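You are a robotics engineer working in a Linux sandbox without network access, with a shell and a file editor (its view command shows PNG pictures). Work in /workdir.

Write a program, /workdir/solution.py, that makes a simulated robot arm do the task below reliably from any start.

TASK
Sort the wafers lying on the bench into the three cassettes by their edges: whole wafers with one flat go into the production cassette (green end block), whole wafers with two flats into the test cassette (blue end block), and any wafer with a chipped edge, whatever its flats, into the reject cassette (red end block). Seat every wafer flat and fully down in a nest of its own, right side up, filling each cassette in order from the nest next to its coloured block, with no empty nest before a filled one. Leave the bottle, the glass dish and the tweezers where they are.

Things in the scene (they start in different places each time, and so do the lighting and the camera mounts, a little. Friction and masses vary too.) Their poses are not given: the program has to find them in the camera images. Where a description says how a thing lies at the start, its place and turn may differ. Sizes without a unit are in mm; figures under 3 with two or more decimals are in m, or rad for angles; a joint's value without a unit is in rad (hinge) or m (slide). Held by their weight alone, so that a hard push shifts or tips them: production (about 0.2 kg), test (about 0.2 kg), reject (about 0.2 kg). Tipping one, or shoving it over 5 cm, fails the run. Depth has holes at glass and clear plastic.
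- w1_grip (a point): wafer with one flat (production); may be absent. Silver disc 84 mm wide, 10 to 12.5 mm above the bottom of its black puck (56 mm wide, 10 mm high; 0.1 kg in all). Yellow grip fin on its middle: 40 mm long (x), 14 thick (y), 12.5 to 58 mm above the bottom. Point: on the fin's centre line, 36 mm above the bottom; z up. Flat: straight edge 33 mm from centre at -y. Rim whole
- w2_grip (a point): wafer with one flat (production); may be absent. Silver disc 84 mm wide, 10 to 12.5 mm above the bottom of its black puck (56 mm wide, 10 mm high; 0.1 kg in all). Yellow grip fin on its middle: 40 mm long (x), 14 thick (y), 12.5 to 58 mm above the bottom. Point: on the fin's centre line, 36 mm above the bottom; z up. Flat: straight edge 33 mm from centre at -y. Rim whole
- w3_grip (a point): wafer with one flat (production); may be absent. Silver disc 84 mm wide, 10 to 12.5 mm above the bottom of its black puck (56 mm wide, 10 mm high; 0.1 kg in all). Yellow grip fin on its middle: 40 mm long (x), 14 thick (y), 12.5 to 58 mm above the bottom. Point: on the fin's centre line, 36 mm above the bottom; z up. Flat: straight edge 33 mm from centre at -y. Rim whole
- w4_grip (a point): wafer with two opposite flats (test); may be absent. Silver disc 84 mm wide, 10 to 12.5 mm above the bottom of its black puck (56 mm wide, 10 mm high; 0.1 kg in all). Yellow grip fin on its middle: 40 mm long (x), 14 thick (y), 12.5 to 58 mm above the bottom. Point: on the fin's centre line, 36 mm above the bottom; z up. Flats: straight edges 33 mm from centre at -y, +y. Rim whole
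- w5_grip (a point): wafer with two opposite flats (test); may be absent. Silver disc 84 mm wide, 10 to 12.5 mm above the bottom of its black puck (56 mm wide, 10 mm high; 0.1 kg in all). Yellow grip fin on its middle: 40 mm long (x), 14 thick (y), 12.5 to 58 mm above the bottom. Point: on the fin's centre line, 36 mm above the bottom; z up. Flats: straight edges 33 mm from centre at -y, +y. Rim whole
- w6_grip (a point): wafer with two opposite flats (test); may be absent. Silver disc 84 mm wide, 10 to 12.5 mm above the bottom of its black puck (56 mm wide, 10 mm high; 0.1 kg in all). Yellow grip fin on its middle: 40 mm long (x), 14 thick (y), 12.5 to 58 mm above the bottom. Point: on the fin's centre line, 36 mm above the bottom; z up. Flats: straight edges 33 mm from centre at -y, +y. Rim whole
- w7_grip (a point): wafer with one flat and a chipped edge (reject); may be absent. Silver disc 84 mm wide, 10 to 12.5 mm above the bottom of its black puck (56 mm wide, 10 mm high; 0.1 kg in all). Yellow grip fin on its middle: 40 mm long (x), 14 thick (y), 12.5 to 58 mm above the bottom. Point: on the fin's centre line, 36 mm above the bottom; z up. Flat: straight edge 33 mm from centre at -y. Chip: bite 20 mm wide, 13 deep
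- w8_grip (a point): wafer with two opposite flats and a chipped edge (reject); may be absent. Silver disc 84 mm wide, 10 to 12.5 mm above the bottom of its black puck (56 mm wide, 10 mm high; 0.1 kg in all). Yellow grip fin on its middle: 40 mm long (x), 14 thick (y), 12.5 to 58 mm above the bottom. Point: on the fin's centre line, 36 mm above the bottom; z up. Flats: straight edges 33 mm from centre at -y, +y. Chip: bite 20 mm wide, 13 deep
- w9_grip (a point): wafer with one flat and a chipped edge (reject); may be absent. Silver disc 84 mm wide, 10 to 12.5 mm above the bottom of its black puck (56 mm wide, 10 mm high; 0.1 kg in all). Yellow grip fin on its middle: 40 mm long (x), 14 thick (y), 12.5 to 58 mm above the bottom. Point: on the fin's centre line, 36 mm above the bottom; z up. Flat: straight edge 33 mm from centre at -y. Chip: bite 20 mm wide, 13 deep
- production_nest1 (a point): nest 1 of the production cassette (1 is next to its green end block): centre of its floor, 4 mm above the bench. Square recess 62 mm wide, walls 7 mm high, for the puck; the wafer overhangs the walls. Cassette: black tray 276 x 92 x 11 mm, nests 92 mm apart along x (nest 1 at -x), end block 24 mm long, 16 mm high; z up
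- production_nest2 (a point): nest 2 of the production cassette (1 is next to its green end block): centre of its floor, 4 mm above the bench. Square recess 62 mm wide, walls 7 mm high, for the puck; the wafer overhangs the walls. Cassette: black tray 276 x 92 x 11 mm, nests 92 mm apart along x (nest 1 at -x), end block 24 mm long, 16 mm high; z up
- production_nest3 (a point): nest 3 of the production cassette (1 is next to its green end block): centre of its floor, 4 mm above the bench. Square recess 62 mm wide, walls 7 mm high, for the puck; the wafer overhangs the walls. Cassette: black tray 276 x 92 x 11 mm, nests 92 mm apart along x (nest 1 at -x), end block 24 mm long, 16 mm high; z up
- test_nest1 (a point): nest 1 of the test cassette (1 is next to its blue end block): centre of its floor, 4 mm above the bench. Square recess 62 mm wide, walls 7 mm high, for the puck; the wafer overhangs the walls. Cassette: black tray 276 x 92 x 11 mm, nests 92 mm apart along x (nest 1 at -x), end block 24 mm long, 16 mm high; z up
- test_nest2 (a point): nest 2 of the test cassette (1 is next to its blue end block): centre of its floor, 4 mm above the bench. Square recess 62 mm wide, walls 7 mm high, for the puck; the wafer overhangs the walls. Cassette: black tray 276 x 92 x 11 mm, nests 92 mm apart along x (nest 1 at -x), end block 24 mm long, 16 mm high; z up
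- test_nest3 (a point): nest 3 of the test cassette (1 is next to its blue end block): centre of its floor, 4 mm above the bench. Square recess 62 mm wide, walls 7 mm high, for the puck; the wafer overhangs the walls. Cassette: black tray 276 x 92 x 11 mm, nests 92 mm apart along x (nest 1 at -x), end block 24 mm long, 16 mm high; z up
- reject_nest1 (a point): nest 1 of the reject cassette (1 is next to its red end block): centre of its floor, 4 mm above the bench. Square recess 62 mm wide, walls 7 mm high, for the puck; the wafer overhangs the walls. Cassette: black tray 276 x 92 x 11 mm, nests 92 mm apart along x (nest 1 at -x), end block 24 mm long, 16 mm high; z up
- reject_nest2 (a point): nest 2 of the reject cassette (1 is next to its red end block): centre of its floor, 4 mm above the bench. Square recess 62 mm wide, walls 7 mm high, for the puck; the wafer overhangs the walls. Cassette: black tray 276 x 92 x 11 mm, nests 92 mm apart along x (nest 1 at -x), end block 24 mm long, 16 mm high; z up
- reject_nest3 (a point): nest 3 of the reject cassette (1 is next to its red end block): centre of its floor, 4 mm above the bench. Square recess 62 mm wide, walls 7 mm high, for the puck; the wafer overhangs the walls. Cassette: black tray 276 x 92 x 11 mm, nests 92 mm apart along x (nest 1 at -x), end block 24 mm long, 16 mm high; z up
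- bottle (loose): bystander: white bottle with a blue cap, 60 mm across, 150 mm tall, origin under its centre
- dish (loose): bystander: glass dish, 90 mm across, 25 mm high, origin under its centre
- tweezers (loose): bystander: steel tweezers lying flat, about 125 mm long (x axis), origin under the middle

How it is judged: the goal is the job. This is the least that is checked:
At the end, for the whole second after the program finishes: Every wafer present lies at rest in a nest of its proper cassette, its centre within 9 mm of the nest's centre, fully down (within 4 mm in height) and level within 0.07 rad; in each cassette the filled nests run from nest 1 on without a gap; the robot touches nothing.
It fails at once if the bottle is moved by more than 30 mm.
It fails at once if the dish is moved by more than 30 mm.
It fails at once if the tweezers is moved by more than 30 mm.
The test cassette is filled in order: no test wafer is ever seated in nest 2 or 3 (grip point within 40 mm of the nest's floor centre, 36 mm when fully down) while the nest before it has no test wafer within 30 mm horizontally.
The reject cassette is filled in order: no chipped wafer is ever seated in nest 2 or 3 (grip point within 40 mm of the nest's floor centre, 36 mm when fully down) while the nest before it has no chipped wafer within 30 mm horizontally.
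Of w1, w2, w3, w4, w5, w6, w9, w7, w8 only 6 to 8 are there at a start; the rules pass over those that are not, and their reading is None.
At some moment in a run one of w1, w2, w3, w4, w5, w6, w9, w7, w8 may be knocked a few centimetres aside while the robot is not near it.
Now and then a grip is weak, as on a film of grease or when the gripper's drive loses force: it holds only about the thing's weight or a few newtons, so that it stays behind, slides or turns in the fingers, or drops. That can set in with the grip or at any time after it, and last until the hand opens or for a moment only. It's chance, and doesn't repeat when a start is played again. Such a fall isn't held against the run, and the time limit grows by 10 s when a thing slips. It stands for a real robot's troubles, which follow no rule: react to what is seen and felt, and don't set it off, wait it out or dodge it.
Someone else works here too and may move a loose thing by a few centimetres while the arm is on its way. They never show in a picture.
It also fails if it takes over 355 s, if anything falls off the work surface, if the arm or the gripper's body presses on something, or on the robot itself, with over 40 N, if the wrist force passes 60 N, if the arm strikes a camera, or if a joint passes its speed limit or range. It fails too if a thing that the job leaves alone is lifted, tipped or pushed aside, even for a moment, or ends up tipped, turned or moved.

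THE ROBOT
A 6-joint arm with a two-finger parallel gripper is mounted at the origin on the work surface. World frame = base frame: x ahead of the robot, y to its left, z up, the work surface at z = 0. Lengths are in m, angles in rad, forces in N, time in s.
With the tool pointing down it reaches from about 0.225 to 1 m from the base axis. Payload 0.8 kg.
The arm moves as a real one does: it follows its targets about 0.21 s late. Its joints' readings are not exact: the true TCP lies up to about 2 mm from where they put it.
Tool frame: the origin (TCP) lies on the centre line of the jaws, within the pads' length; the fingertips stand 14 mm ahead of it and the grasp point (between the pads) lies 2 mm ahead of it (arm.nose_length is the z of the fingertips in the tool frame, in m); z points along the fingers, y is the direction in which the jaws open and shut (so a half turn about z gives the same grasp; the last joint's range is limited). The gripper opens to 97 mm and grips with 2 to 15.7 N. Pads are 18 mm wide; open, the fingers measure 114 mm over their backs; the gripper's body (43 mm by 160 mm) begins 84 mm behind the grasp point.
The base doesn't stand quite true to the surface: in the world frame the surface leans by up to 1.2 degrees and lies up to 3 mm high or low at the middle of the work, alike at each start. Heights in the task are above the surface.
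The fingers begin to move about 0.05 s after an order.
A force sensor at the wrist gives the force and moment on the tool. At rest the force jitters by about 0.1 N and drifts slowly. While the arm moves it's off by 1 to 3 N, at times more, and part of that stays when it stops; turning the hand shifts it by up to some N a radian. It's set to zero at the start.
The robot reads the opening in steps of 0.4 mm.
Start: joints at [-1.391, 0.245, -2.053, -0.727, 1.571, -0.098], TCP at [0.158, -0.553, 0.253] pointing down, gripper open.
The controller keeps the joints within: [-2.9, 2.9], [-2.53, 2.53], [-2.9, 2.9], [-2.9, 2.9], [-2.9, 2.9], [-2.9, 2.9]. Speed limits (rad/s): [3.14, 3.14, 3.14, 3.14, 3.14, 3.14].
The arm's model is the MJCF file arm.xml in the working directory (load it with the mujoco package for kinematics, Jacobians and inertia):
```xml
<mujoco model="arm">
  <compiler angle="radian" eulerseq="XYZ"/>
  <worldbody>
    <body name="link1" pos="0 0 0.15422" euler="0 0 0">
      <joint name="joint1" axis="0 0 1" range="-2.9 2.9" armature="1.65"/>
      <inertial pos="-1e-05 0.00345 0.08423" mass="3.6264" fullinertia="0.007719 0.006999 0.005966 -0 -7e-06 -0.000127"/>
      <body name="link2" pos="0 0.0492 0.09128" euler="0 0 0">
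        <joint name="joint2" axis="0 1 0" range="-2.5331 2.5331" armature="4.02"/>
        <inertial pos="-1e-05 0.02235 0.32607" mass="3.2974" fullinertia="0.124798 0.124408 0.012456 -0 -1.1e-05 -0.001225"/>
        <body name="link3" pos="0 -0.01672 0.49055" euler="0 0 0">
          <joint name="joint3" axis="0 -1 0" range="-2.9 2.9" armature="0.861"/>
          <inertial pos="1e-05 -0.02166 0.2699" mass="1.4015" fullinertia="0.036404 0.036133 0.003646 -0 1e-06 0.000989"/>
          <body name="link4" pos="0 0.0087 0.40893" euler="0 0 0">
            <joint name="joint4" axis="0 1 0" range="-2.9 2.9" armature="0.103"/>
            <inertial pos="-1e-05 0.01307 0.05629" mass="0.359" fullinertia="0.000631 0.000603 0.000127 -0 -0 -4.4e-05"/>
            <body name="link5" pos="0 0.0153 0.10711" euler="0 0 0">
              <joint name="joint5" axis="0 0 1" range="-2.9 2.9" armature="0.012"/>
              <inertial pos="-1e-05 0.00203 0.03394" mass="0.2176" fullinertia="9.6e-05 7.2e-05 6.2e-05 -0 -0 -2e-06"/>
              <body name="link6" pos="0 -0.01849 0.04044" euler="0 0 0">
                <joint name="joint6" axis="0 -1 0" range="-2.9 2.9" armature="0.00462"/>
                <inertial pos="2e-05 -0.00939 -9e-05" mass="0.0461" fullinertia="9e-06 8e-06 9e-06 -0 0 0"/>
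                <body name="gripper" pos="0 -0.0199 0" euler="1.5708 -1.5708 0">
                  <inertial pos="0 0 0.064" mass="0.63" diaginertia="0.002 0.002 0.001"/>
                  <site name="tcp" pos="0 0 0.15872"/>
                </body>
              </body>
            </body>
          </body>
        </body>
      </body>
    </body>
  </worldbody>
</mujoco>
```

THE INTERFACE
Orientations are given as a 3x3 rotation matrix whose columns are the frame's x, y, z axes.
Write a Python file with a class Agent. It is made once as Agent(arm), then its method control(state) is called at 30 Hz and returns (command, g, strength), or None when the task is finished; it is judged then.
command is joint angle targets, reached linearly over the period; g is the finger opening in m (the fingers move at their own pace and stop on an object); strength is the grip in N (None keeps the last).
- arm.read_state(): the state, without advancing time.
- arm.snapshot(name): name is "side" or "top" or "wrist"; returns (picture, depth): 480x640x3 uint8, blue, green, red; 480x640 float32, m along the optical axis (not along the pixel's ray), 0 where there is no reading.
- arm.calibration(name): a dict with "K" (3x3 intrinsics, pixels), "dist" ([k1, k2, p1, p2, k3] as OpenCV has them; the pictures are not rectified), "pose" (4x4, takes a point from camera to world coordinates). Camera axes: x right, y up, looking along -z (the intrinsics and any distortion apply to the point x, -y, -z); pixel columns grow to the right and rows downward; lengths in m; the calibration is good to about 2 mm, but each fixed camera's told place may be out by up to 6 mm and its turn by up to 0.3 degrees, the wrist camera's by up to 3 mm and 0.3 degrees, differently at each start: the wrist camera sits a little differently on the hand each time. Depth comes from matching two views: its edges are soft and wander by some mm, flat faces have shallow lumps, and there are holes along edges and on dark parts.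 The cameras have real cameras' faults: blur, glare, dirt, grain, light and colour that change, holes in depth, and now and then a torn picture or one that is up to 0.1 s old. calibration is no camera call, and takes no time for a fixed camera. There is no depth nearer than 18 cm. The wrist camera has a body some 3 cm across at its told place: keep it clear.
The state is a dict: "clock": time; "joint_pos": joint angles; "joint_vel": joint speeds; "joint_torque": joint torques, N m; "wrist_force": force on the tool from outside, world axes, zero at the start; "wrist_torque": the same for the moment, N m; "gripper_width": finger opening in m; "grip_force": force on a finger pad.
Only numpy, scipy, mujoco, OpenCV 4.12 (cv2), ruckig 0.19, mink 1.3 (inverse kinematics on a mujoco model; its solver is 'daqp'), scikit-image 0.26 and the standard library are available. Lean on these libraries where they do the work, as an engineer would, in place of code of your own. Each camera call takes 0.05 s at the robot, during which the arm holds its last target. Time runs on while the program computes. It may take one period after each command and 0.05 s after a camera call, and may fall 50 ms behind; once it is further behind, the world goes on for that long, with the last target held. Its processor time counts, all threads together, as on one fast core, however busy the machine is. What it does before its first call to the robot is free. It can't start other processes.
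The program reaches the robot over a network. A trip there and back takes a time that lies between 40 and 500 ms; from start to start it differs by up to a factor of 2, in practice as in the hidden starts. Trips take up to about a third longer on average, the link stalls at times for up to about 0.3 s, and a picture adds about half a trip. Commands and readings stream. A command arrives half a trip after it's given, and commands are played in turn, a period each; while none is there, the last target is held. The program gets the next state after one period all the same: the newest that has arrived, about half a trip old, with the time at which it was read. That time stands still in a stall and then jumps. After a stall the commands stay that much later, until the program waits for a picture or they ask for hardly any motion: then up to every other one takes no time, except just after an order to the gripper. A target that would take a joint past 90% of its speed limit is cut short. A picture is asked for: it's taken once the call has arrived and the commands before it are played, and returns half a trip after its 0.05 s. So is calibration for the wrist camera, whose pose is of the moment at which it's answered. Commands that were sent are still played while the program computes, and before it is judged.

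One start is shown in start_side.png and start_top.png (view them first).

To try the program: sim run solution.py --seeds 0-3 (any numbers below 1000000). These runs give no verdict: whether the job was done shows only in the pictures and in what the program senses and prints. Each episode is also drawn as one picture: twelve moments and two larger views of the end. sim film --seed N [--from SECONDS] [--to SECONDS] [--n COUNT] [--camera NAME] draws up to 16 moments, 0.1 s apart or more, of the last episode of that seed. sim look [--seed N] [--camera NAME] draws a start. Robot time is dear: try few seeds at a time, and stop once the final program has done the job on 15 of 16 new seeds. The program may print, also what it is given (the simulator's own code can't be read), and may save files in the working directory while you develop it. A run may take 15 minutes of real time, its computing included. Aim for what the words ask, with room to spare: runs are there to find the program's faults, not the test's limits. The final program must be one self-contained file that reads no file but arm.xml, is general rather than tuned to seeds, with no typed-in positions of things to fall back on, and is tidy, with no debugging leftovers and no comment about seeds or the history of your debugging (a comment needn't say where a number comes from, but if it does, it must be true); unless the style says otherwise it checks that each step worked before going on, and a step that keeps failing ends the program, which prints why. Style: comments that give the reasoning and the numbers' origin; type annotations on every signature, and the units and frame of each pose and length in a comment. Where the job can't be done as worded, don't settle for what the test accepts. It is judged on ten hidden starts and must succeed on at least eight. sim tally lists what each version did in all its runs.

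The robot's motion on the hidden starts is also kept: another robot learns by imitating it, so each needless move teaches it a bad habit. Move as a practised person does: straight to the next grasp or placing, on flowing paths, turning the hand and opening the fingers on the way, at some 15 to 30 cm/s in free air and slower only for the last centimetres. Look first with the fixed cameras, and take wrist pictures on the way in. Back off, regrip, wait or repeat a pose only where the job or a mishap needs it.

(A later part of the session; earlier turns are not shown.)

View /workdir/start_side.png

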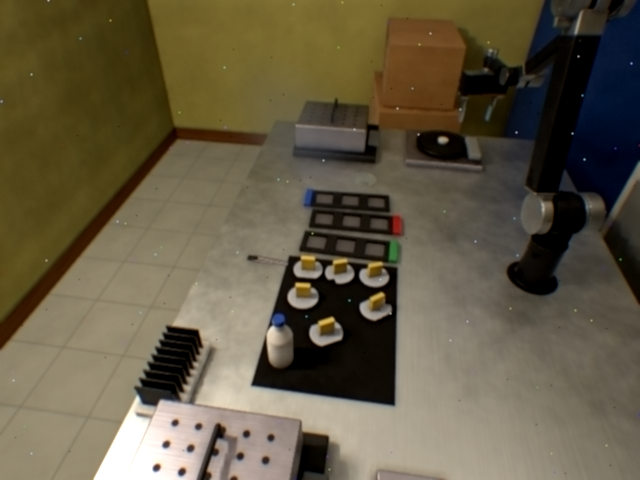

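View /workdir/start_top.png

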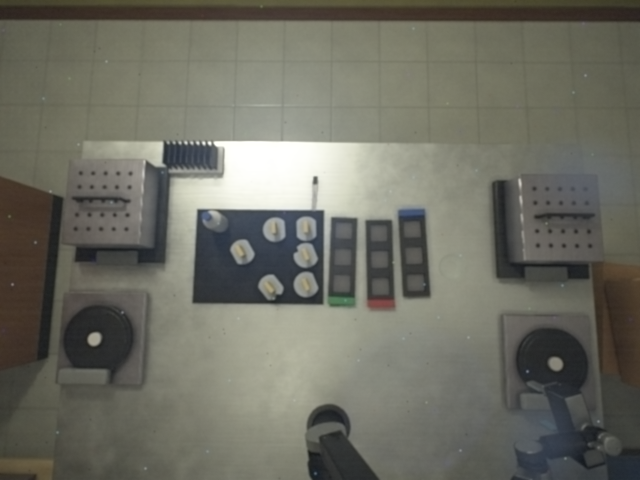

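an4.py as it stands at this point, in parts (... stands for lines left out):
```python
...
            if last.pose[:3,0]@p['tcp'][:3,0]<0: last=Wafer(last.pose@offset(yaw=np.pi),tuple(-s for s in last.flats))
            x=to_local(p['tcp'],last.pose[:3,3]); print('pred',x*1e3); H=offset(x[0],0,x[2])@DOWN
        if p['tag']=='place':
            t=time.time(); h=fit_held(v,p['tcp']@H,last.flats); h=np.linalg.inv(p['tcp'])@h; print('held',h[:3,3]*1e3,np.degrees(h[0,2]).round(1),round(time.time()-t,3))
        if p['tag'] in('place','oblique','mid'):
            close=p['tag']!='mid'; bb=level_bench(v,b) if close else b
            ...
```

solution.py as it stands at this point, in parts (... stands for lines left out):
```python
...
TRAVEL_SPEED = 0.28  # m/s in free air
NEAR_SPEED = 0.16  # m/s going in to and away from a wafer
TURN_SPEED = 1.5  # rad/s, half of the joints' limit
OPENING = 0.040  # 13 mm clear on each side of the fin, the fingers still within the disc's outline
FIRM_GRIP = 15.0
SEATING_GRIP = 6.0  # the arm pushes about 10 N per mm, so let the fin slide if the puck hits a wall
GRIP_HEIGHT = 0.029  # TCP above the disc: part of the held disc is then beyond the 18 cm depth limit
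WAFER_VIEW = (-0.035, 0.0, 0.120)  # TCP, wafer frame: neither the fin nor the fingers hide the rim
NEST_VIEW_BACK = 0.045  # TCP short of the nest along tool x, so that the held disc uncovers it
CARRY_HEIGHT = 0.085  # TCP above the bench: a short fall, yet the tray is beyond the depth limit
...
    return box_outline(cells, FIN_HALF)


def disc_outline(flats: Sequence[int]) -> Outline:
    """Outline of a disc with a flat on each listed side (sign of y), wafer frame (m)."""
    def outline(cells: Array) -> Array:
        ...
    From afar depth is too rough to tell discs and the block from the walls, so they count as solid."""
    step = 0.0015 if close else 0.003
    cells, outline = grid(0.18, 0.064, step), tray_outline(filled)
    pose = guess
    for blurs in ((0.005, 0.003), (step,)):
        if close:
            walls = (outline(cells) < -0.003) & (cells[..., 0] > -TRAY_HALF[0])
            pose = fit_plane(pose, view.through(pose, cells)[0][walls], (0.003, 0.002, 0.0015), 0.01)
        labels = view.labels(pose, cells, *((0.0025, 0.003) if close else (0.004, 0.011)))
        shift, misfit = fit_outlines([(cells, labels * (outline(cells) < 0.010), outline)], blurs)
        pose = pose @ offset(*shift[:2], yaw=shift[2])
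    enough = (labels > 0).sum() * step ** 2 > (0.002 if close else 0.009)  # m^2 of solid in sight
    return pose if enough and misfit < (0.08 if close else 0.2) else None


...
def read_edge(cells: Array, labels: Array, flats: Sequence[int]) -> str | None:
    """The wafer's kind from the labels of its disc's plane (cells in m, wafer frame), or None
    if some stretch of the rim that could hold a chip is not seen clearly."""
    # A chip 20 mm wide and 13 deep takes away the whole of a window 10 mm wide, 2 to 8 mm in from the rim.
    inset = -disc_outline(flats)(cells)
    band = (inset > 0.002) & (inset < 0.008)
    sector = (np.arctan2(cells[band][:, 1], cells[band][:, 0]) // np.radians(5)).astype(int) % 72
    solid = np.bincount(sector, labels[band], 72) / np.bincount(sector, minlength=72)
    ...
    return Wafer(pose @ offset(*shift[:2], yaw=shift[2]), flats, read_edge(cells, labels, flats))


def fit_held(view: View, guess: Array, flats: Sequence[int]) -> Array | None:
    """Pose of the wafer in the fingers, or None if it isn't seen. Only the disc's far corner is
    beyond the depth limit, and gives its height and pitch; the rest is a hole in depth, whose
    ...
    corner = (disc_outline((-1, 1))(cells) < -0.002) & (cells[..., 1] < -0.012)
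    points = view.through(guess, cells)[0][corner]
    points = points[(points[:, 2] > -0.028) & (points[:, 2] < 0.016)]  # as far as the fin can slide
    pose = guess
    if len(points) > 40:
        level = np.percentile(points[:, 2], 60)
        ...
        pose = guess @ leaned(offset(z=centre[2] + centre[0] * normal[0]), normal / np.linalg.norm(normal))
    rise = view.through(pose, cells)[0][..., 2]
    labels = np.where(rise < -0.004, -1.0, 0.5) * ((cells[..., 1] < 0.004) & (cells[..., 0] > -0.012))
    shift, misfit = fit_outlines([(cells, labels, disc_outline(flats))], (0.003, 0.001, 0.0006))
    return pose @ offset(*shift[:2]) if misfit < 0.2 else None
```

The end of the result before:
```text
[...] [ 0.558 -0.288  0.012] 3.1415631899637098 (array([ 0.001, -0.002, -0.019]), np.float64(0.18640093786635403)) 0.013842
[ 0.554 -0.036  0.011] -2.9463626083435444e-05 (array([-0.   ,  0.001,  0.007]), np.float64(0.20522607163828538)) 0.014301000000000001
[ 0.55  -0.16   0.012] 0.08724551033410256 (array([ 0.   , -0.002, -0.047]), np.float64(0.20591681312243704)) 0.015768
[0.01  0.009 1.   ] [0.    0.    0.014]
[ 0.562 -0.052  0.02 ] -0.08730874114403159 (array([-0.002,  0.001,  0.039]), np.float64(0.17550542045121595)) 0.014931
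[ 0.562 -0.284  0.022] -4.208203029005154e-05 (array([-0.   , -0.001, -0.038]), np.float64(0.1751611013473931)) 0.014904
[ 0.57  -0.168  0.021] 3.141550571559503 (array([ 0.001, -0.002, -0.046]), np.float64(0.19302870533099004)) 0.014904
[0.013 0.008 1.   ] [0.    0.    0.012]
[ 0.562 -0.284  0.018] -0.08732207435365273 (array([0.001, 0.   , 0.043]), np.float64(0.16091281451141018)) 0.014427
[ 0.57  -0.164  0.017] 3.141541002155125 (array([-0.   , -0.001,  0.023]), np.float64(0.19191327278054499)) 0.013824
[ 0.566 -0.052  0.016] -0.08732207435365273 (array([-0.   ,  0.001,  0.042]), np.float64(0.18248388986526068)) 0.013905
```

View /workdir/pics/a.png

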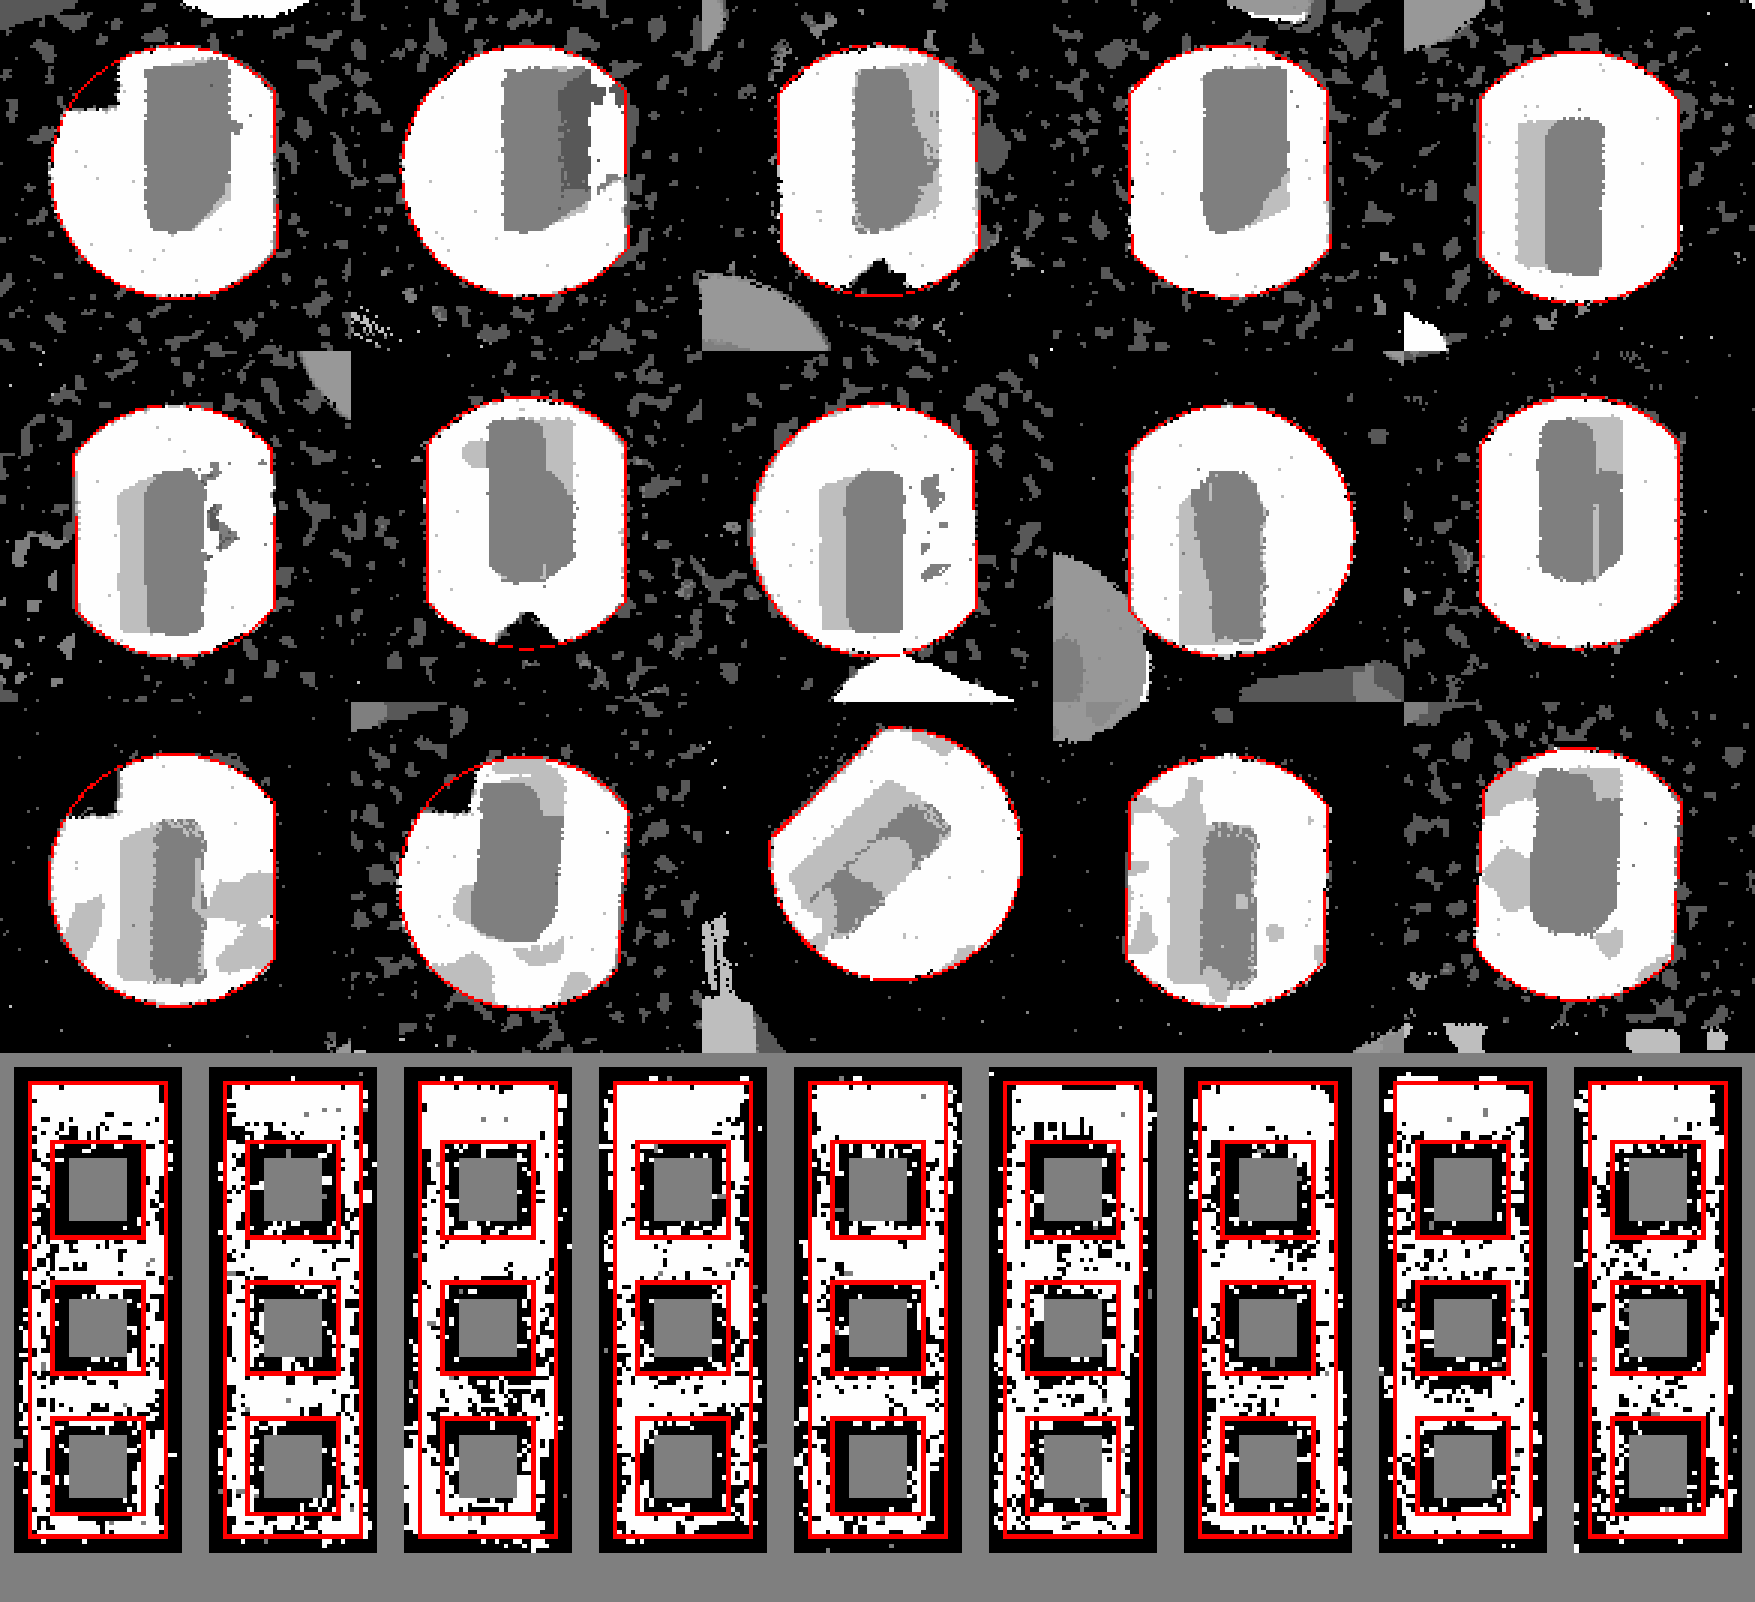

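```bash
cd /workdir; python - <<'E'
s=open('solution.py').read()
s=s.replace("labels * (outline(cells) < 0.010), outline)], blurs)","labels * vicinity, outline)], blurs)")
s=s.replace("    pose = guess\n    for blurs in","    vicinity = tray_outline([True] * 3)(cells) < 0.010\n    pose = guess\n    for blurs in")
s=s.replace("(0.08 if close else 0.2)","(0.08 if close else 0.23)")
s=s.replace("WAFER_VIEW = (-0.035,","WAFER_VIEW = (-0.045,")
s=s.replace("(inset > 0.002) & (inset < 0.008)","(inset > 0.0015) & (inset < 0.006)").replace("2 to 8 mm in","1.5 to 6 mm in")
s=s.replace("def fit_held(view: View, guess: Array, flats: Sequence[int])","def fit_held(view: View, guess: Array, outline: Outline)")
s=s.replace("[(cells, labels, disc_outline(flats))], (0.003, 0.001, 0.0006)","[(cells, labels, outline)], (0.003, 0.001, 0.0006)")
s=s.replace("OPENING = 0.040  # 13 mm clear on each side of the fin, the fingers still within the disc's outline","FINGER_ROOM = 0.026  # 13 mm clear on each side of the fin, the fingers still within the disc's outline")
s+='''

# ------------------------------------------------------------------------------------ motion

def wrist_turn(tool: Array) -> float:
    """A downward tool's heading from the arm's own direction (rad): the last joint's angle,
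    to within 0.15 rad and a sign."""
    return wrap(heading(tool) - np.arctan2(tool[1, 3], tool[0, 3]))


def hand_turn(start: Array, goal: Array) -> float:
    """The turn about the vertical (rad) between two tool poses, the way the last joint can go."""
    swing = np.arctan2(goal[1, 3], goal[0, 3]) - np.arctan2(start[1, 3], start[0, 3])
    return swing + wrist_turn(goal) - wrist_turn(start)


class Hand:
    """Kinematics and smooth moves. Its routines set `command`, `opening` and `strength`."""

    def __init__(self) -> None:
        self.model = mujoco.MjModel.from_xml_path("arm.xml")
        self.data = mujoco.MjData(self.model)
        self.state: dict[str, Any] = {}
        self.command = np.zeros(6)  # joint targets, rad
        self.opening = 0.0  # m
        self.strength = FIRM_GRIP

    def forward(self, joints: Array) -> Array:
        """The tool's pose at these joint angles."""
        self.data.qpos[:] = joints
        mujoco.mj_kinematics(self.model, self.data)
        pose = np.eye(4)
        pose[:3, :3], pose[:3, 3] = self.data.site_xmat[0].reshape(3, 3), self.data.site_xpos[0]
        return pose

    def inverse(self, tool: Array, joints: Array) -> Array:
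        """Joint angles for the tool's pose, by Newton's method from nearby ones."""
        jacobian = np.zeros((6, 6))
        for _ in range(10):
            pose = self.forward(joints)
            turn = cv2.Rodrigues(tool[:3, :3] @ pose[:3, :3].T)[0].ravel()
            error = np.concatenate([tool[:3, 3] - pose[:3, 3], turn])
            if np.linalg.norm(error) < 1e-6 and (abs(joints) < self.model.jnt_range[:, 1] - 0.02).all():
                return joints
            mujoco.mj_comPos(self.model, self.data)
            mujoco.mj_jacSite(self.model, self.data, jacobian[:3], jacobian[3:], 0)
            joints = joints + np.linalg.solve(jacobian, error)
        raise Failure(f"the arm can't reach {tool[:3, 3].round(3)}")

    def pose(self) -> Array:
        """The tool's pose as last read."""
        return self.forward(self.state["joint_pos"])

    def target(self) -> Array:
        """The tool's pose as last commanded."""
        return self.forward(self.command)

    def glide(self, legs: Sequence[tuple[Array, float]], goal: Array, turning: tuple[int, int],
              brake: Callable[[], bool] = lambda: False) -> Steps:
        """Move along legs of (end point in m, world; speed in m/s) without stopping, and take on the
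        goal pose's orientation between the two corners in `turning` (0 is the start). Averaging the
        path over 0.4 s rounds its corners and eases its ends, also when `brake` cuts it short."""
        start, joints = self.target(), self.command
        corners = np.array([start[:3, 3]] + [point for point, _ in legs])
        spans = np.linalg.norm(np.diff(corners, axis=0), axis=1) / [speed for _, speed in legs] + 1e-4
        yaw = hand_turn(start, goal)
        lean = cv2.Rodrigues((offset(yaw=yaw) @ start)[:3, :3].T @ goal[:3, :3])[0].ravel()
        turning_time = max(abs(yaw), np.linalg.norm(lean)) / TURN_SPEED
        spans[slice(*turning)] *= max(1.0, turning_time / spans[slice(*turning)].sum())
        times = np.concatenate([[0], np.cumsum(spans)])
        weights = np.hanning(13)[1:-1]
        recent = np.zeros(len(weights))  # the latest moments on the unsmoothed path
        end = times[-1]
        while recent[0] < end:
            if brake():
                end = recent[-1]
            recent = np.append(recent[1:], min(recent[-1] + PERIOD, end))
            share = np.average(np.interp(recent, times[list(turning)], (0, 1)), weights=weights)
            tool = offset(yaw=share * yaw) @ start
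            tool[:3, :3] = tool[:3, :3] @ cv2.Rodrigues(share * lean)[0]
            tool[:3, 3] = [np.average(np.interp(recent, times, axis), weights=weights) for axis in corners.T]
            before, joints = joints, self.inverse(tool, joints)
            self.command = joints + (joints - before) * LEAD / PERIOD
            yield
        self.command = joints

    def until(self, done: Callable[[], bool], patience: float) -> Steps:
        """Hold still until `done`, or for `patience` (s) at most. Returns whether it came true."""
        for _ in range(round(patience / PERIOD)):
            yield
            if done():
                return True
        return False

    def arrived(self) -> bool:
        """Whether the arm rests at its target; friction may hold it a few mm short for a while."""
        distance = np.linalg.norm(self.pose()[:3, 3] - self.target()[:3, 3])
        return distance < 0.004 and abs(self.state["joint_vel"]).max() < 0.06


# -------------------------------------------------------------------------------------- task

@dataclass
class Grip:
    held: Array  # the disc's centre in the tool frame; z along the disc's normal, x towards the camera
    outline: Outline  # of the disc, in that frame
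    width: float  # of the fin between the pads, m


class Agent:
    def __init__(self, arm: Any) -> None:
        cv2.setNumThreads(1)
        self.arm = arm
        self.hand = Hand()
        self.hand.state = arm.read_state()
        self.hand.command = np.array(self.hand.state["joint_pos"])
        self.hand.opening = self.hand.state["gripper_width"]
        told = {name: arm.calibration(name) for name in ("top", "side", "wrist")}
        self.lenses = {name: Lens(calibration) for name, calibration in told.items()}
        self.mounts = {name: np.array(calibration["pose"]) for name, calibration in told.items()}
        self.mounts["wrist"] = np.linalg.inv(self.hand.pose()) @ self.mounts["wrist"]  # tool frame
        self.alignments = 0  # how many wafers the top camera has been aligned on
        self.bench = np.eye(4)  # at the height that the last picture gave
        self.tall = np.empty((0, 3))  # points on tall bystanders (m, bench frame)
        self.cassettes: dict[str, Cassette] = {}
        self.loose: list[Wafer] = []
        self.unchecked: set[tuple[str, int]] = set()  # (kind, nest) filled but not yet seen to be flat
        self.routine = self.sort_wafers()

    def control(self, state: dict[str, Any]) -> tuple[Array, float, float] | None:
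        """Joint targets (rad), finger opening (m) and grip (N) for the next period, or None at the end."""
        self.hand.state = state
        try:
            next(self.routine)
        except StopIteration:
            return None
        except Failure as failure:
            print(f"Giving up: {failure}.")
            return None
        return self.hand.command, self.hand.opening, self.hand.strength

    # Keeping track of the scene

    def look(self, camera: str) -> View:
        """Take a picture; for the wrist camera the arm has to be at rest."""
        picture, depth = self.arm.snapshot(camera)
        self.hand.state = self.arm.read_state()
        pose = self.hand.pose() @ self.mounts[camera] if camera == "wrist" else self.mounts[camera]
        view = View(self.lenses[camera], pose, picture, depth)
        self.bench = level_bench(view, self.bench)
        return view

    def filled_nests(self) -> list[tuple[Cassette, int]]:
        """Each nest that holds a wafer, as its cassette and its index."""
        return [(cassette, nest) for cassette in self.cassettes.values() for nest in range(3) if cassette.filled[nest]]

    def track_wafers(self, view: View) -> tuple[list[Wafer], list[Wafer]]:
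        """Match the fins in the view to the known wafers, and forget those whose place is seen to
        be bare; hidden ones are kept. Returns the loose wafers that were seen, and unknown ones."""
        def bare(pose: Array) -> bool:
            return view.labels(pose, grid(0.018, 0.018, 0.003), below=0.007).mean() < -0.7

        fins = find_fins(view, self.bench)
        for cassette, nest in self.filled_nests():
            rest = [fin for fin in fins if apart(fin.pose, cassette.seat(nest)) > 0.025]
            cassette.filled[nest] = len(rest) < len(fins) or not bare(cassette.seat(nest))
            fins = rest
        seen: list[Wafer] = []
        for wafer, fin in sorted(itertools.product(self.loose, fins), key=lambda p: apart(p[0].pose, p[1].pose)):
            if wafer not in seen and fin in fins and apart(wafer.pose, fin.pose) < 0.10:
                wafer.pose = fin.pose
                seen.append(wafer)
                fins.remove(fin)
        self.loose = [wafer for wafer in self.loose if wafer in seen or wafer.kind or not bare(wafer.pose)]
        return seen, fins

    def survey(self) -> None:
        """Bring the whole scene up to date from the top camera; someone may have moved things."""
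        view = self.look("top")
        for cassette in self.cassettes.values():
            track_cassette(view, self.bench, cassette, close=False)
        _, unknown = self.track_wafers(view)
        self.loose += unknown
        tall = find_tall(view, self.bench, self.hand.pose())
        self.tall = tall

    def first_survey(self) -> Steps:
        """Find the bench, the cassettes and the wafers before moving."""
        for _ in range(TRIES):
            side, top = self.look("side"), self.look("top")
            self.bench = find_bench(top)
            self.cassettes = find_cassettes(top, side, self.bench)
            self.loose = find_fins(top, self.bench)
            self.tall = find_tall(top, self.bench, self.hand.pose())
            if self.cassettes and 6 <= len(self.loose) <= 8:
                return
            yield
        raise Failure(f"the top camera shows {len(self.cassettes)} cassettes and {len(self.loose)} wafers")

    def align_top_camera(self, expected: Array, found: Array) -> None:
        """Shift the top camera towards agreeing with the wrist camera on a wafer's pose. A gap over
        15 mm is more than the told calibration errors make, so that wafer was moved instead."""
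        if apart(expected, found) < 0.015:
            self.alignments += 1
            self.mounts["top"][:2, 3] += (found[:2, 3] - expected[:2, 3]) / self.alignments

    # Planning moves

    def clear_heights(self, path: Array, grip: Grip | None) -> Array:
        """The least height of the TCP over each point (x, y) of a path (m, bench frame)."""
        radius, hang = (DISC_RADIUS, grip.held[2, 3] + DISC_HEIGHT) if grip else (0.030, self.arm.nose_length)
        wafers = [wafer.pose for wafer in self.loose] + [c.seat(nest) for c, nest in self.filled_nests()]
        fins = to_local(self.bench, np.array([pose[:3, 3] for pose in wafers]).reshape(-1, 3)) + [0, 0, FIN_HEIGHT]
        heights = np.zeros(len(path))
        for tops, size in ((fins, np.hypot(*FIN_HALF)), (self.tall, 0.005)):
            near = np.linalg.norm(path[:, None] - tops[:, :2], axis=-1) < radius + size + 0.012
            # Of the 20 mm to spare, the rounding of a corner can take up half.
            heights = np.maximum(heights, (near * (tops[:, 2] + hang + 0.020)).max(axis=1, initial=0))
        return heights

    def arch(self, goal: Array, speed: float, grip: Grip | None = None, rise: float = 0.0) -> list[tuple[Array, float]]:
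        """Legs for `glide`: straight up by `rise` (m), then the lowest arch to the goal tool pose that
        clears everything. Seen from above it is a straight line."""
        start = to_local(self.bench, self.hand.target()[:3, 3]) + [0, 0, rise]
        end = to_local(self.bench, goal[:3, 3])
        line = np.linspace(start, end, 60)
        least = self.clear_heights(line[:, :2], grip)
        if grip and rise:
            under_way = np.linalg.norm(line[:, :2] - start[:2], axis=1) > 0.03
            least = np.maximum(least, CARRY_HEIGHT * under_way)
        line[1:-1, 2] = np.maximum(line[:, 2], least)[1:-1]
        legs, corner = [(to_world(self.bench, start), NEAR_SPEED)], 0
        while corner < len(line) - 1:  # the upper convex hull: always on to the steepest point ahead
            ahead = line[corner + 1:, 2] - line[corner, 2]
            corner += 1 + int(np.argmax(ahead / np.arange(1, len(ahead) + 1)))
            legs.append((to_world(self.bench, line[corner]), speed))
        return legs

    def grasp_turn(self, wafer: Array, limit: float) -> float:
        """The hand's turn about the z axis of the wafer's pose (rad): the nearest that keeps the
        last joint within `limit`, and across the fin's length only if the bottle is in the way."""
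        def cost(turn: float) -> tuple[bool, bool, bool, float]:
            tool = wafer @ offset(z=GRIP_HEIGHT, yaw=turn) @ DOWN
            tall = to_local(tool, to_world(self.bench, self.tall))
            strikes = ((box_outline(tall, BODY_HALF) < 0.006) & (tall[:, 2] < 0.006 - BODY_BEHIND)).any()
            return abs(wrist_turn(tool)) > limit, strikes, turn % np.pi > 0, abs(hand_turn(self.hand.target(), tool))
        return min(np.pi / 2 * np.arange(4), key=cost)

    def across(self, cassette: Cassette, direction: Array) -> float:
        """The heading (rad, tray frame) across the cassette that is nearest to a direction (world)."""
        yaw = np.copysign(np.pi / 2, cassette.pose[:3, 1] @ direction)
        return yaw if abs(wrist_turn(cassette.pose @ offset(yaw=yaw))) < 2.0 else -yaw

    # The steps of the job

    def inspect(self, wafer: Wafer) -> Steps:
        """Go to the wafer and read its pose and kind on the way in. Returns False if it isn't there."""
        expected = wafer.pose
        for attempt in range(TRIES):
            turn = self.grasp_turn(wafer.pose, 2.45)
            self.hand.opening = 2 * FIN_HALF[turn % np.pi == 0] + FINGER_ROOM
            nudge = offset(x=-0.008 * attempt, z=0.008 * attempt)  # glare and holes move with the camera
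            goal = leaned(wafer.pose, self.bench[:3, 2]) @ offset(yaw=turn) @ offset(*WAFER_VIEW) @ nudge @ DOWN
            here = to_local(self.bench, self.hand.target()[:3, 3])
            legs = self.arch(goal, TRAVEL_SPEED, rise=max(0.0, self.clear_heights(here[None, :2], None)[0] - here[2]))
            yield from self.hand.glide(legs, goal, (1, len(legs)))
            yield from self.hand.until(self.hand.arrived, 1.5)
            view = self.look("wrist")
            if wafer not in self.track_wafers(view)[0]:
                return False
            found = fit_wafer(view, wafer, [other for other in self.loose if other is not wafer])
            if found is None or not (wafer.kind or found.kind):
                continue
            if wafer.kind is None:
                self.align_top_camera(expected, found.pose)
            wafer.pose, wafer.flats, wafer.kind = found.pose, found.flats, wafer.kind or found.kind
            cassette = self.cassettes[wafer.kind]
            if box_outline(to_local(cassette.pose, wafer.pose[:3, 3]), TRAY_HALF) < 0:
                track_cassette(view, self.bench, cassette, close=True)
            return True
        raise Failure(f"the wafer at {wafer.pose[:2, 3].round(3)} can't be made out; it may have toppled")

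    def lost(self, grip: Grip) -> bool:
        """Whether the fingers have closed past the fin."""
        return self.hand.state["gripper_width"] < grip.width - 0.004

    def pick(self, wafer: Wafer) -> Steps:
        """Take the wafer by its fin. Returns the grip, or None if the fingers didn't close on it."""
        turn = self.grasp_turn(wafer.pose, 2.72)
        width = 2 * FIN_HALF[turn % np.pi == 0]
        goal = wafer.pose @ offset(z=GRIP_HEIGHT, yaw=turn) @ DOWN
        above = goal @ offset(z=GRIP_HEIGHT - FIN_HEIGHT - self.arm.nose_length - 0.010)
        self.hand.opening, self.hand.strength = width + FINGER_ROOM, FIRM_GRIP
        yield from self.hand.glide([(above[:3, 3], NEAR_SPEED), (goal[:3, 3], 0.10)], goal, (0, 1))
        self.hand.opening = 0.0
        closed = yield from self.hand.until(lambda: self.hand.state["gripper_width"] < width + 0.002, 1.5)
        held = np.linalg.inv(self.hand.pose()) @ wafer.pose @ offset(yaw=turn)
        held[1, 3] = 0.0  # the jaws centre the fin
        outline = disc_outline(wafer.flats)
        grip = Grip(held, lambda cells: outline(shifted(cells, (0.0, 0.0, -turn))), width)
        return grip if closed and not self.lost(grip) else None

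    def carry(self, grip: Grip, cassette: Cassette, nest: int, attempt: int) -> Steps:
        """Bring the wafer to where the wrist camera, looking ahead, sees the nest."""
        seat, tool = cassette.seat(nest), self.hand.target()
        ahead = self.across(cassette, seat[:3, 3] - tool[:3, 3] if apart(seat, tool) > 0.08 else tool[:3, 0])
        yaw = ahead + np.clip(wrap(heading(np.linalg.inv(seat) @ tool) - ahead), -0.6, 0.6)
        # A wafer that is being put right stays over its nest, so as to leave no gap before a later one.
        back = 0.015 if any(cassette.filled[nest:]) else NEST_VIEW_BACK
        goal = seat @ offset(yaw=yaw) @ offset(x=-back) @ DOWN
        way_in = to_local(self.bench, np.linspace(goal[:3, 3], seat[:3, 3], 10))
        height = max(CARRY_HEIGHT, self.clear_heights(way_in[:, :2], grip).max()) + 0.01 * attempt
        goal = goal @ offset(z=way_in[0, 2] - height)
        legs = self.arch(goal, TRAVEL_SPEED, grip, rise=0.025)
        yield from self.hand.glide(legs, goal, (1, len(legs)), lambda: self.lost(grip))
        yield from self.hand.until(lambda: self.hand.arrived() or self.lost(grip), 1.5)

    def lower(self, grip: Grip, seat: Array) -> Steps:
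        """Lower the wafer on to the seat's pose. Returns whether it got there before it met anything."""
        wafer = self.hand.pose() @ grip.held
        goal = seat @ offset(yaw=heading(np.linalg.inv(seat) @ wafer)) @ np.linalg.inv(grip.held)
        up, resting = seat[:3, 2], self.hand.state["wrist_force"][2]

        def gap() -> float:
            return float((self.hand.pose()[:3, 3] - goal[:3, 3]) @ up)

        def touching() -> bool:  # in motion the force sensor is off by up to 3 N
            return self.hand.state["wrist_force"][2] - resting > 5.0 and gap() < 0.03

        legs = self.arch(offset(*0.024 * up) @ goal, NEAR_SPEED, grip)
        descent = [(goal[:3, 3] + 0.009 * up, 0.05), (goal[:3, 3], 0.025)]
        for _ in self.hand.glide(legs + descent, goal, (0, len(legs)), lambda: self.lost(grip)):
            if (self.hand.target()[:3, 3] - goal[:3, 3]) @ up < 0.012:
                self.hand.strength = SEATING_GRIP
            if touching():
                break
            yield
        else:
            yield from self.hand.until(lambda: touching() or gap() < 0.0015 or self.lost(grip), 1.0)
        if touching():
            self.hand.command = np.array(self.hand.state["joint_pos"])  # stop pressing
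        return gap() < 0.0035

    def place(self, grip: Grip, cassette: Cassette, nest: int) -> Steps:
        """Carry the wafer to the nest and seat it. Returns False if it was lost on the way."""
        for attempt in range(TRIES):
            self.hand.strength = FIRM_GRIP
            yield from self.carry(grip, cassette, nest, attempt)
            if self.lost(grip):
                return False
            view = self.look("wrist")
            held = fit_held(view, self.hand.pose() @ grip.held, grip.outline)
            if held is None or not track_cassette(view, self.bench, cassette, close=True):
                continue
            grip.held = np.linalg.inv(self.hand.pose()) @ held
            seated = yield from self.lower(grip, cassette.seat(nest))
            if seated or self.lost(grip):
                return not self.lost(grip)
        raise Failure(f"a wafer can't be seated in nest {nest + 1}: the nest is blocked or can't be made out")

    def release(self, width: float) -> Steps:
        """Let go of a fin of this width (m), and survey the bench while the fingers open."""
        self.hand.opening = width + FINGER_ROOM
        yield
        self.survey()
        if not (yield from self.hand.until(lambda: self.hand.state["gripper_width"] > width + 0.004, 2.0)):
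            raise Failure("the fingers don't open")

    def transfer(self, wafer: Wafer) -> Steps:
        """Put one wafer in the first free nest of its cassette. Returns whether it got there."""
        if not (yield from self.inspect(wafer)):
            self.loose = [other for other in self.loose if other is not wafer]
            self.survey()
            return False
        cassette = self.cassettes[wafer.kind]
        if all(cassette.filled):
            raise Failure(f"there is a fourth {wafer.kind} wafer and no nest for it")
        nest = cassette.filled.index(False)
        self.loose.remove(wafer)
        if cassette.holds(nest, wafer.pose):
            cassette.filled[nest] = True
            return True
        grip = yield from self.pick(wafer)
        placed = grip is not None and (yield from self.place(grip, cassette, nest))
        if placed:
            cassette.filled[nest] = True
            self.unchecked.add((wafer.kind, nest))
        else:
            print(f"A {wafer.kind} wafer slipped from the fingers; going back for it.")
            if grip is not None:
                fall = np.linalg.inv(self.bench) @ grip.last @ grip.held
                wafer.pose = self.bench @ offset(*fall[:2, 3], DISC_HEIGHT, heading(fall))
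            self.loose.append(wafer)
        yield from self.release(grip.width if grip else self.hand.state["gripper_width"])
        return placed

    def check_nests(self) -> Steps:
        """Withdraw upwards until the wrist camera has the unchecked nests in sight. A wafer that is
        not seen to lie flat and fully down counts as loose again."""
        nests = sorted(self.unchecked) or list(itertools.product(KINDS, range(3)))
        seats = np.array([self.cassettes[kind].seat(nest)[:3, 3] for kind, nest in nests])
        first = self.cassettes[nests[0][0]]
        frame = first.seat(1) @ offset(yaw=self.across(first, self.hand.target()[:3, 0]))
        spots = to_local(frame, seats)[:, :2]
        x, y = (spots.min(axis=0) + spots.max(axis=0)) / 2
        # Clear of the fingers, the camera sees 0.4 of its height ahead and behind, and 0.8 to the sides.
        height = max(0.26, *((np.ptp(spots, axis=0) / 2 + 0.05) / (0.4, 0.8)))
        goal = frame @ offset(x, y, height) @ DOWN @ offset(*-self.mounts["wrist"][:3, 3])
        legs = self.arch(goal, TRAVEL_SPEED, rise=0.05)
        yield from self.hand.glide(legs, goal, (1, len(legs)))
        yield from self.hand.until(self.hand.arrived, 1.5)
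        self.survey()
        view = self.look("wrist")
        fins = find_fins(view, self.bench)
        for kind in {kind for kind, _ in self.unchecked}:
            track_cassette(view, self.bench, self.cassettes[kind], close=True)
        for kind, nest in sorted(self.unchecked):
            cassette = self.cassettes[kind]
            fits = [fit_wafer(view, fin, []) for fin in fins if apart(fin.pose, cassette.seat(nest)) < 0.025]
            if cassette.filled[nest] and not any(fit and cassette.holds(nest, fit.pose) for fit in fits):
                cassette.filled[nest] = False
                self.loose.append(Wafer(cassette.seat(nest), kind=kind))
        self.unchecked.clear()
        _, unknown = self.track_wafers(view)
        self.loose += [fin for fin in unknown if fit_wafer(view, fin, [])]

    def next_wafer(self) -> Wafer:
        """One that slipped comes first, as it may lie on something. Otherwise the nearest to the
        cassettes does, which clears a low way for the rest."""
        def rank(wafer: Wafer) -> tuple[bool, float]:
            gaps = [box_outline(to_local(c.pose, wafer.pose[:3, 3]), TRAY_HALF) for c in self.cassettes.values()]
            return wafer.kind is None, min(gaps)
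        return min(self.loose, key=rank)

    def sort_wafers(self) -> Steps:
        """The whole job."""
        yield from self.first_survey()
        total = len(self.loose)
        for _ in range(total + 3 * TRIES):
            yield from self.transfer(self.next_wafer())
            if not self.loose and (self.unchecked or len(self.filled_nests()) < total):
                yield from self.check_nests()
            if not self.loose:
                break
        if self.loose or len(self.filled_nests()) < total:
            raise Failure(f"{len(self.filled_nests())} of {total} wafers are seated; the rest "
                          + ("won't stay in the fingers or in a nest" if self.loose else "can't be found"))
        print("Sorted:", ", ".join(f"{sum(c.filled)} {kind}" for kind, c in self.cassettes.items()))
'''
s=s.replace('''        """Whether the fingers have closed past the fin."""
        return self.hand.state["gripper_width"] < grip.width - 0.004''','''        """Whether the fingers have closed past the fin; notes where that first showed."""
        if grip.lost_at is None and self.hand.state["gripper_width"] < grip.width - 0.004:
            grip.lost_at = self.hand.pose() @ grip.held
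        return grip.lost_at is not None''').replace("grip.last @ grip.held","grip.lost_at").replace("between the pads, m\n","between the pads, m\n    lost_at: Array | None = None  # where the wafer would have been when it was missed\n")
s=s.replace("2 * FIN_HALF[turn % np.pi == 0]","fin_width(turn)").replace('''def disc_outline(''','''def fin_width(turn: float) -> float:
    """The fin's width (m) between jaws that are turned by a number of quarter turns (rad) from it."""
    return 2 * (FIN_HALF[0] * abs(np.sin(turn)) + FIN_HALF[1] * abs(np.cos(turn)))


def disc_outline(''')
open('solution.py','w').write(s)
E
cat > devtail.py <<'E'

# ---- development recorder
import pickle, os, time
np.set_printoptions(precision=1, suppress=True)
_A=Agent
_holds=Cassette.holds
def holds(s,n,w):
    r=_holds(s,n,w)
    if apart(s.seat(n),w)<.03: print('   holds',n,to_local(s.seat(n),w[:3,3])*1e3,round(tilt_between(s.pose,w),3),r)
    return r
Cassette.holds=holds
class Agent(_A):
    def __init__(s,arm):
        s.pics=[];s.log=[];s.ev=[]; super().__init__(arm); s.cal={n:dict(K=l.matrix,dist=l.distortion) for n,l in s.lenses.items()}
        class P:
            nose_length=arm.nose_length
            def read_state(_): return arm.read_state()
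            def snapshot(_,n): s.raw=arm.snapshot(n); return s.raw
        s.arm=P(); s.tag='start'
    def t(s): return round(s.hand.state['clock'],1)
    def look(s,c):
        b=s.hand.pose(); v=super().look(c); s.pics.append(dict(name=c,tag=s.tag,im=s.raw[0],dep=s.raw[1],pose=v.pose.copy(),tcp=s.hand.pose(),before=b,st=s.hand.state,bench=s.bench,cas={k:(x.pose,list(x.filled)) for k,x in s.cassettes.items()},k=len(s.log))); return v
    def inspect(s,w):
        s.tag='pick'; n=len(s.pics); e=w.pose; r=yield from super().inspect(w)
        print(s.t(),'insp',r,w.kind,w.flats,w.pose[:3,3]*1e3,'moved %.0f tilt %.3f'%(apart(e,w.pose)*1e3,tilt_between(w.pose,s.bench)),'loose',len(s.loose),'RELOOK'*(len(s.pics)-n-1)); return r
    def carry(s,g,c,n,a):
        s.tag='place'; s.h0=g.held.copy()
        if a: print('   RETRY place',a)
        return (yield from super().carry(g,c,n,a))
    def lower(s,g,seat):
        k=len(s.log); r=yield from super().lower(g,seat); s.ev.append((k,len(s.log),seat,g.held))
        P=np.array([to_local(seat,(s.hand.forward(l[0]['joint_pos'])@g.held)[:3,3]) for l in s.log[k-1:]])*1e3
        print('   lower',r,'held',g.held[:3,3]*1e3,'d',(g.held-s.h0)[:3,3]*1e3,'pitch %.3f'%g.held[0,2],'entry',P[np.argmin(abs(P[:,2]-7))],'end',P[-1],'F',s.hand.state['wrist_force']); return r
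    def check_nests(s):
        s.tag='check'; return (yield from super().check_nests())
    def control(s,st):
        try: r=super().control(st)
        except Exception:
            import traceback; print(traceback.format_exc()); r=None
        if r is None:
            f='data/r_%d.pkl'%os.getpid(); print(f); pickle.dump(dict(cal=s.cal,pics=s.pics,log=s.log,ev=s.ev),open(f,'wb'))
        else: s.log.append((st,r[0].copy(),r[1],r[2]))
        return r
E
sed -i 's/last.flats); h=/disc_outline(last.flats)); h=/' an4.py; OMP_NUM_THREADS=1 python an4.py | grep -v '^    [\[n]'
```

```text
lens 0.2205820083618164
0.20652151107788086 {'test': (array([ 556.5, -285.5,   12. ]), 3.125), 'reject': (array([553.8, -35.1,  11. ]), 0.008), 'production': (array([ 550.7, -161.7,   11.6]), 0.04)}
0.008350133895874023 8 1190
pick 6 0.005
  * [574.  193.1  13.8] 15.1 top 35 (1,) reject 0.006 0.021
pick 6 0.006
  * [456.4 187.7  15.8] 26.4 top 27 (1,) production 0.003 0.023
pick 7 0.006
  * [665.   82.4  13.6] 35.5 top 45 (-1, 1) reject 0.003 0.023
pick 6 0.004
  * [568.2  83.   15.8] 12.8 top 18 (-1, 1) test 0.007 0.022
pick 5 0.004
  * [462.5  84.4  16.4] 145.2 top 138 (-1, 1) test 0.001 0.021
pred [-1.7  1.  28.3]
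held [-0.6 -1.9 28.5] 0.4 0.004
      place reject [563.7 -44.4  15. ] 0.001 0.012
      place production [ 559.9 -170.4   15.8] 0.043 0.01
held [-0.7 -1.8 28.5] 0.5 0.004
      place reject [560.9 -45.3  15. ] 0.003 0.01
      place production [ 557.9 -170.6   15.9] 0.044 0.011
 fins 7
      mid test [ 555.9 -285.9   12. ] 3.126 0.004
      mid reject [553.8 -34.3  11. ] -0.003 0.004
held [-0.7 -2.  28.5] 0.4 0.004
      place test [ 563.8 -294.9   16.8] 3.135 0.011
      place production [ 559.1 -171.3   16.1] 0.053 0.008
 fins 7
      mid reject [554.  -35.7  11. ] 0.002 0.004
      mid production [ 551.7 -161.7   11.5] 0.046 0.004
      oblique reject [562.9 -43.9  14.2] 0.004 0.011
lens 0.2080674171447754
0.16770005226135254 {'production': (array([561.1, -51.3,  19.8]), -0.049), 'reject': (array([ 561.4, -285.3,   21.8]), -0.038), 'test': (array([ 568.6, -165.4,   20.7]), 3.095)}
0.007993936538696289 8 876
pick 6 0.005
  * [662.  201.4  12.1] 139.5 top 136 (-1, 1) test 0.005 0.021
pick 6 0.007
  * [461.3 194.1  15. ] 19.7 top 21 (-1, 1) reject 0.005 0.021
pick 2 0.003
  * [661.5  91.   12.4] 161.8 top 161 (1,) production 0.005 0.018
pick 5 0.004
  * [580.5 103.   14.7] 48.2 top 55 (-1,) production 0.004 0.019
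pick 6 0.004
  * [460.7  83.7  16. ] 1.7 top 0 (-1, 1) test 0.008 0.02
pred [-0.4 -0.4 28.3]
held [-0.1 -0.1 28.9] -0.2 0.004
      place production [555.6 -51.3  13.4] -0.036 0.01
      place test [ 562.8 -165.3   14.1] 3.105 0.01
held [-0.3  0.1 28.9] -0.4 0.004
      place production [553.9 -52.5  14.2] -0.045 0.009
      place test [ 560.3 -166.4   14.9] 3.094 0.01
 fins 7
      mid production [560.  -51.5  19.8] -0.035 0.004
      mid reject [ 561.3 -285.    21.8] -0.037 0.004
      mid test [ 567.7 -163.5   20.7] 3.086 0.005
held [-0.  -0.  28.9] -0.2 0.004
      place reject [ 556.3 -288.    16.8] -0.035 0.011
      place test [ 561.1 -168.5   15.7] 3.097 0.008
 fins 7
      mid production [560.4 -50.8  19.8] -0.03 0.004
      mid test [ 566.8 -166.6   20.7] 3.098 0.005
      oblique production [555.2 -50.8  13.9] -0.043 0.012
lens 0.1938779354095459
0.16489219665527344 {'production': (array([ 563.3, -283.3,   17.6]), -0.047), 'test': (array([ 570.3, -162.9,   16.5]), -3.125), 'reject': (array([566. , -51.2,  15.7]), -0.046)}
0.006618022918701172 6 736
pick 6 0.005
  * [569.5 306.5  13.3] 137.9 top 135 (1,) reject 0.004 0.021
pick 4 0.004
  * [458.1 191.2  16.1] 7.6 top 179 (1,) reject 0.005 0.02
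pick 4 0.005
  * [669.9  92.6  13.9] 38.2 top 31 (-1,) production 0.004 0.02
pick 4 0.004
  * [560.   95.3  16. ] 142.6 top 147 (-1, 1) test 0.006 0.019
pick 4 0.004
  * [449.3  89.1  17.2] 178.2 top 1 (-1, 1) test 0.008 0.02
pred [-0.4 -0.4 27.1]
held [ 0.6  0.5 27.8] -0.5 0.004
      place test [ 567.9 -164.3   15. ] -3.108 0.01
      place reject [563.1 -52.5  14.3] -0.037 0.011
held [ 0.6  0.  27.9] -0.2 0.004
      place test [ 564.  -165.1   16.3] -3.12 0.011
      place reject [559.8 -54.   15.6] -0.049 0.01
 fins 5
      mid production [ 562.9 -282.2   17.6] -0.042 0.004
      mid test [ 569.7 -163.3   16.5] -3.119 0.004
      mid reject [566.5 -52.   15.7] -0.043 0.004
held [ 0.4  0.7 27.8] -0.4 0.004
      place production [ 561.  -285.3   17. ] -0.048 0.012
      place test [ 564.7 -166.7   16.4] -3.116 0.008
 fins 5
      mid test [ 569.5 -163.1   16.5] -3.126 0.004
      mid reject [565.2 -51.8  15.7] -0.055 0.004
      oblique reject [562.4 -51.5  14.7] -0.048 0.011
```

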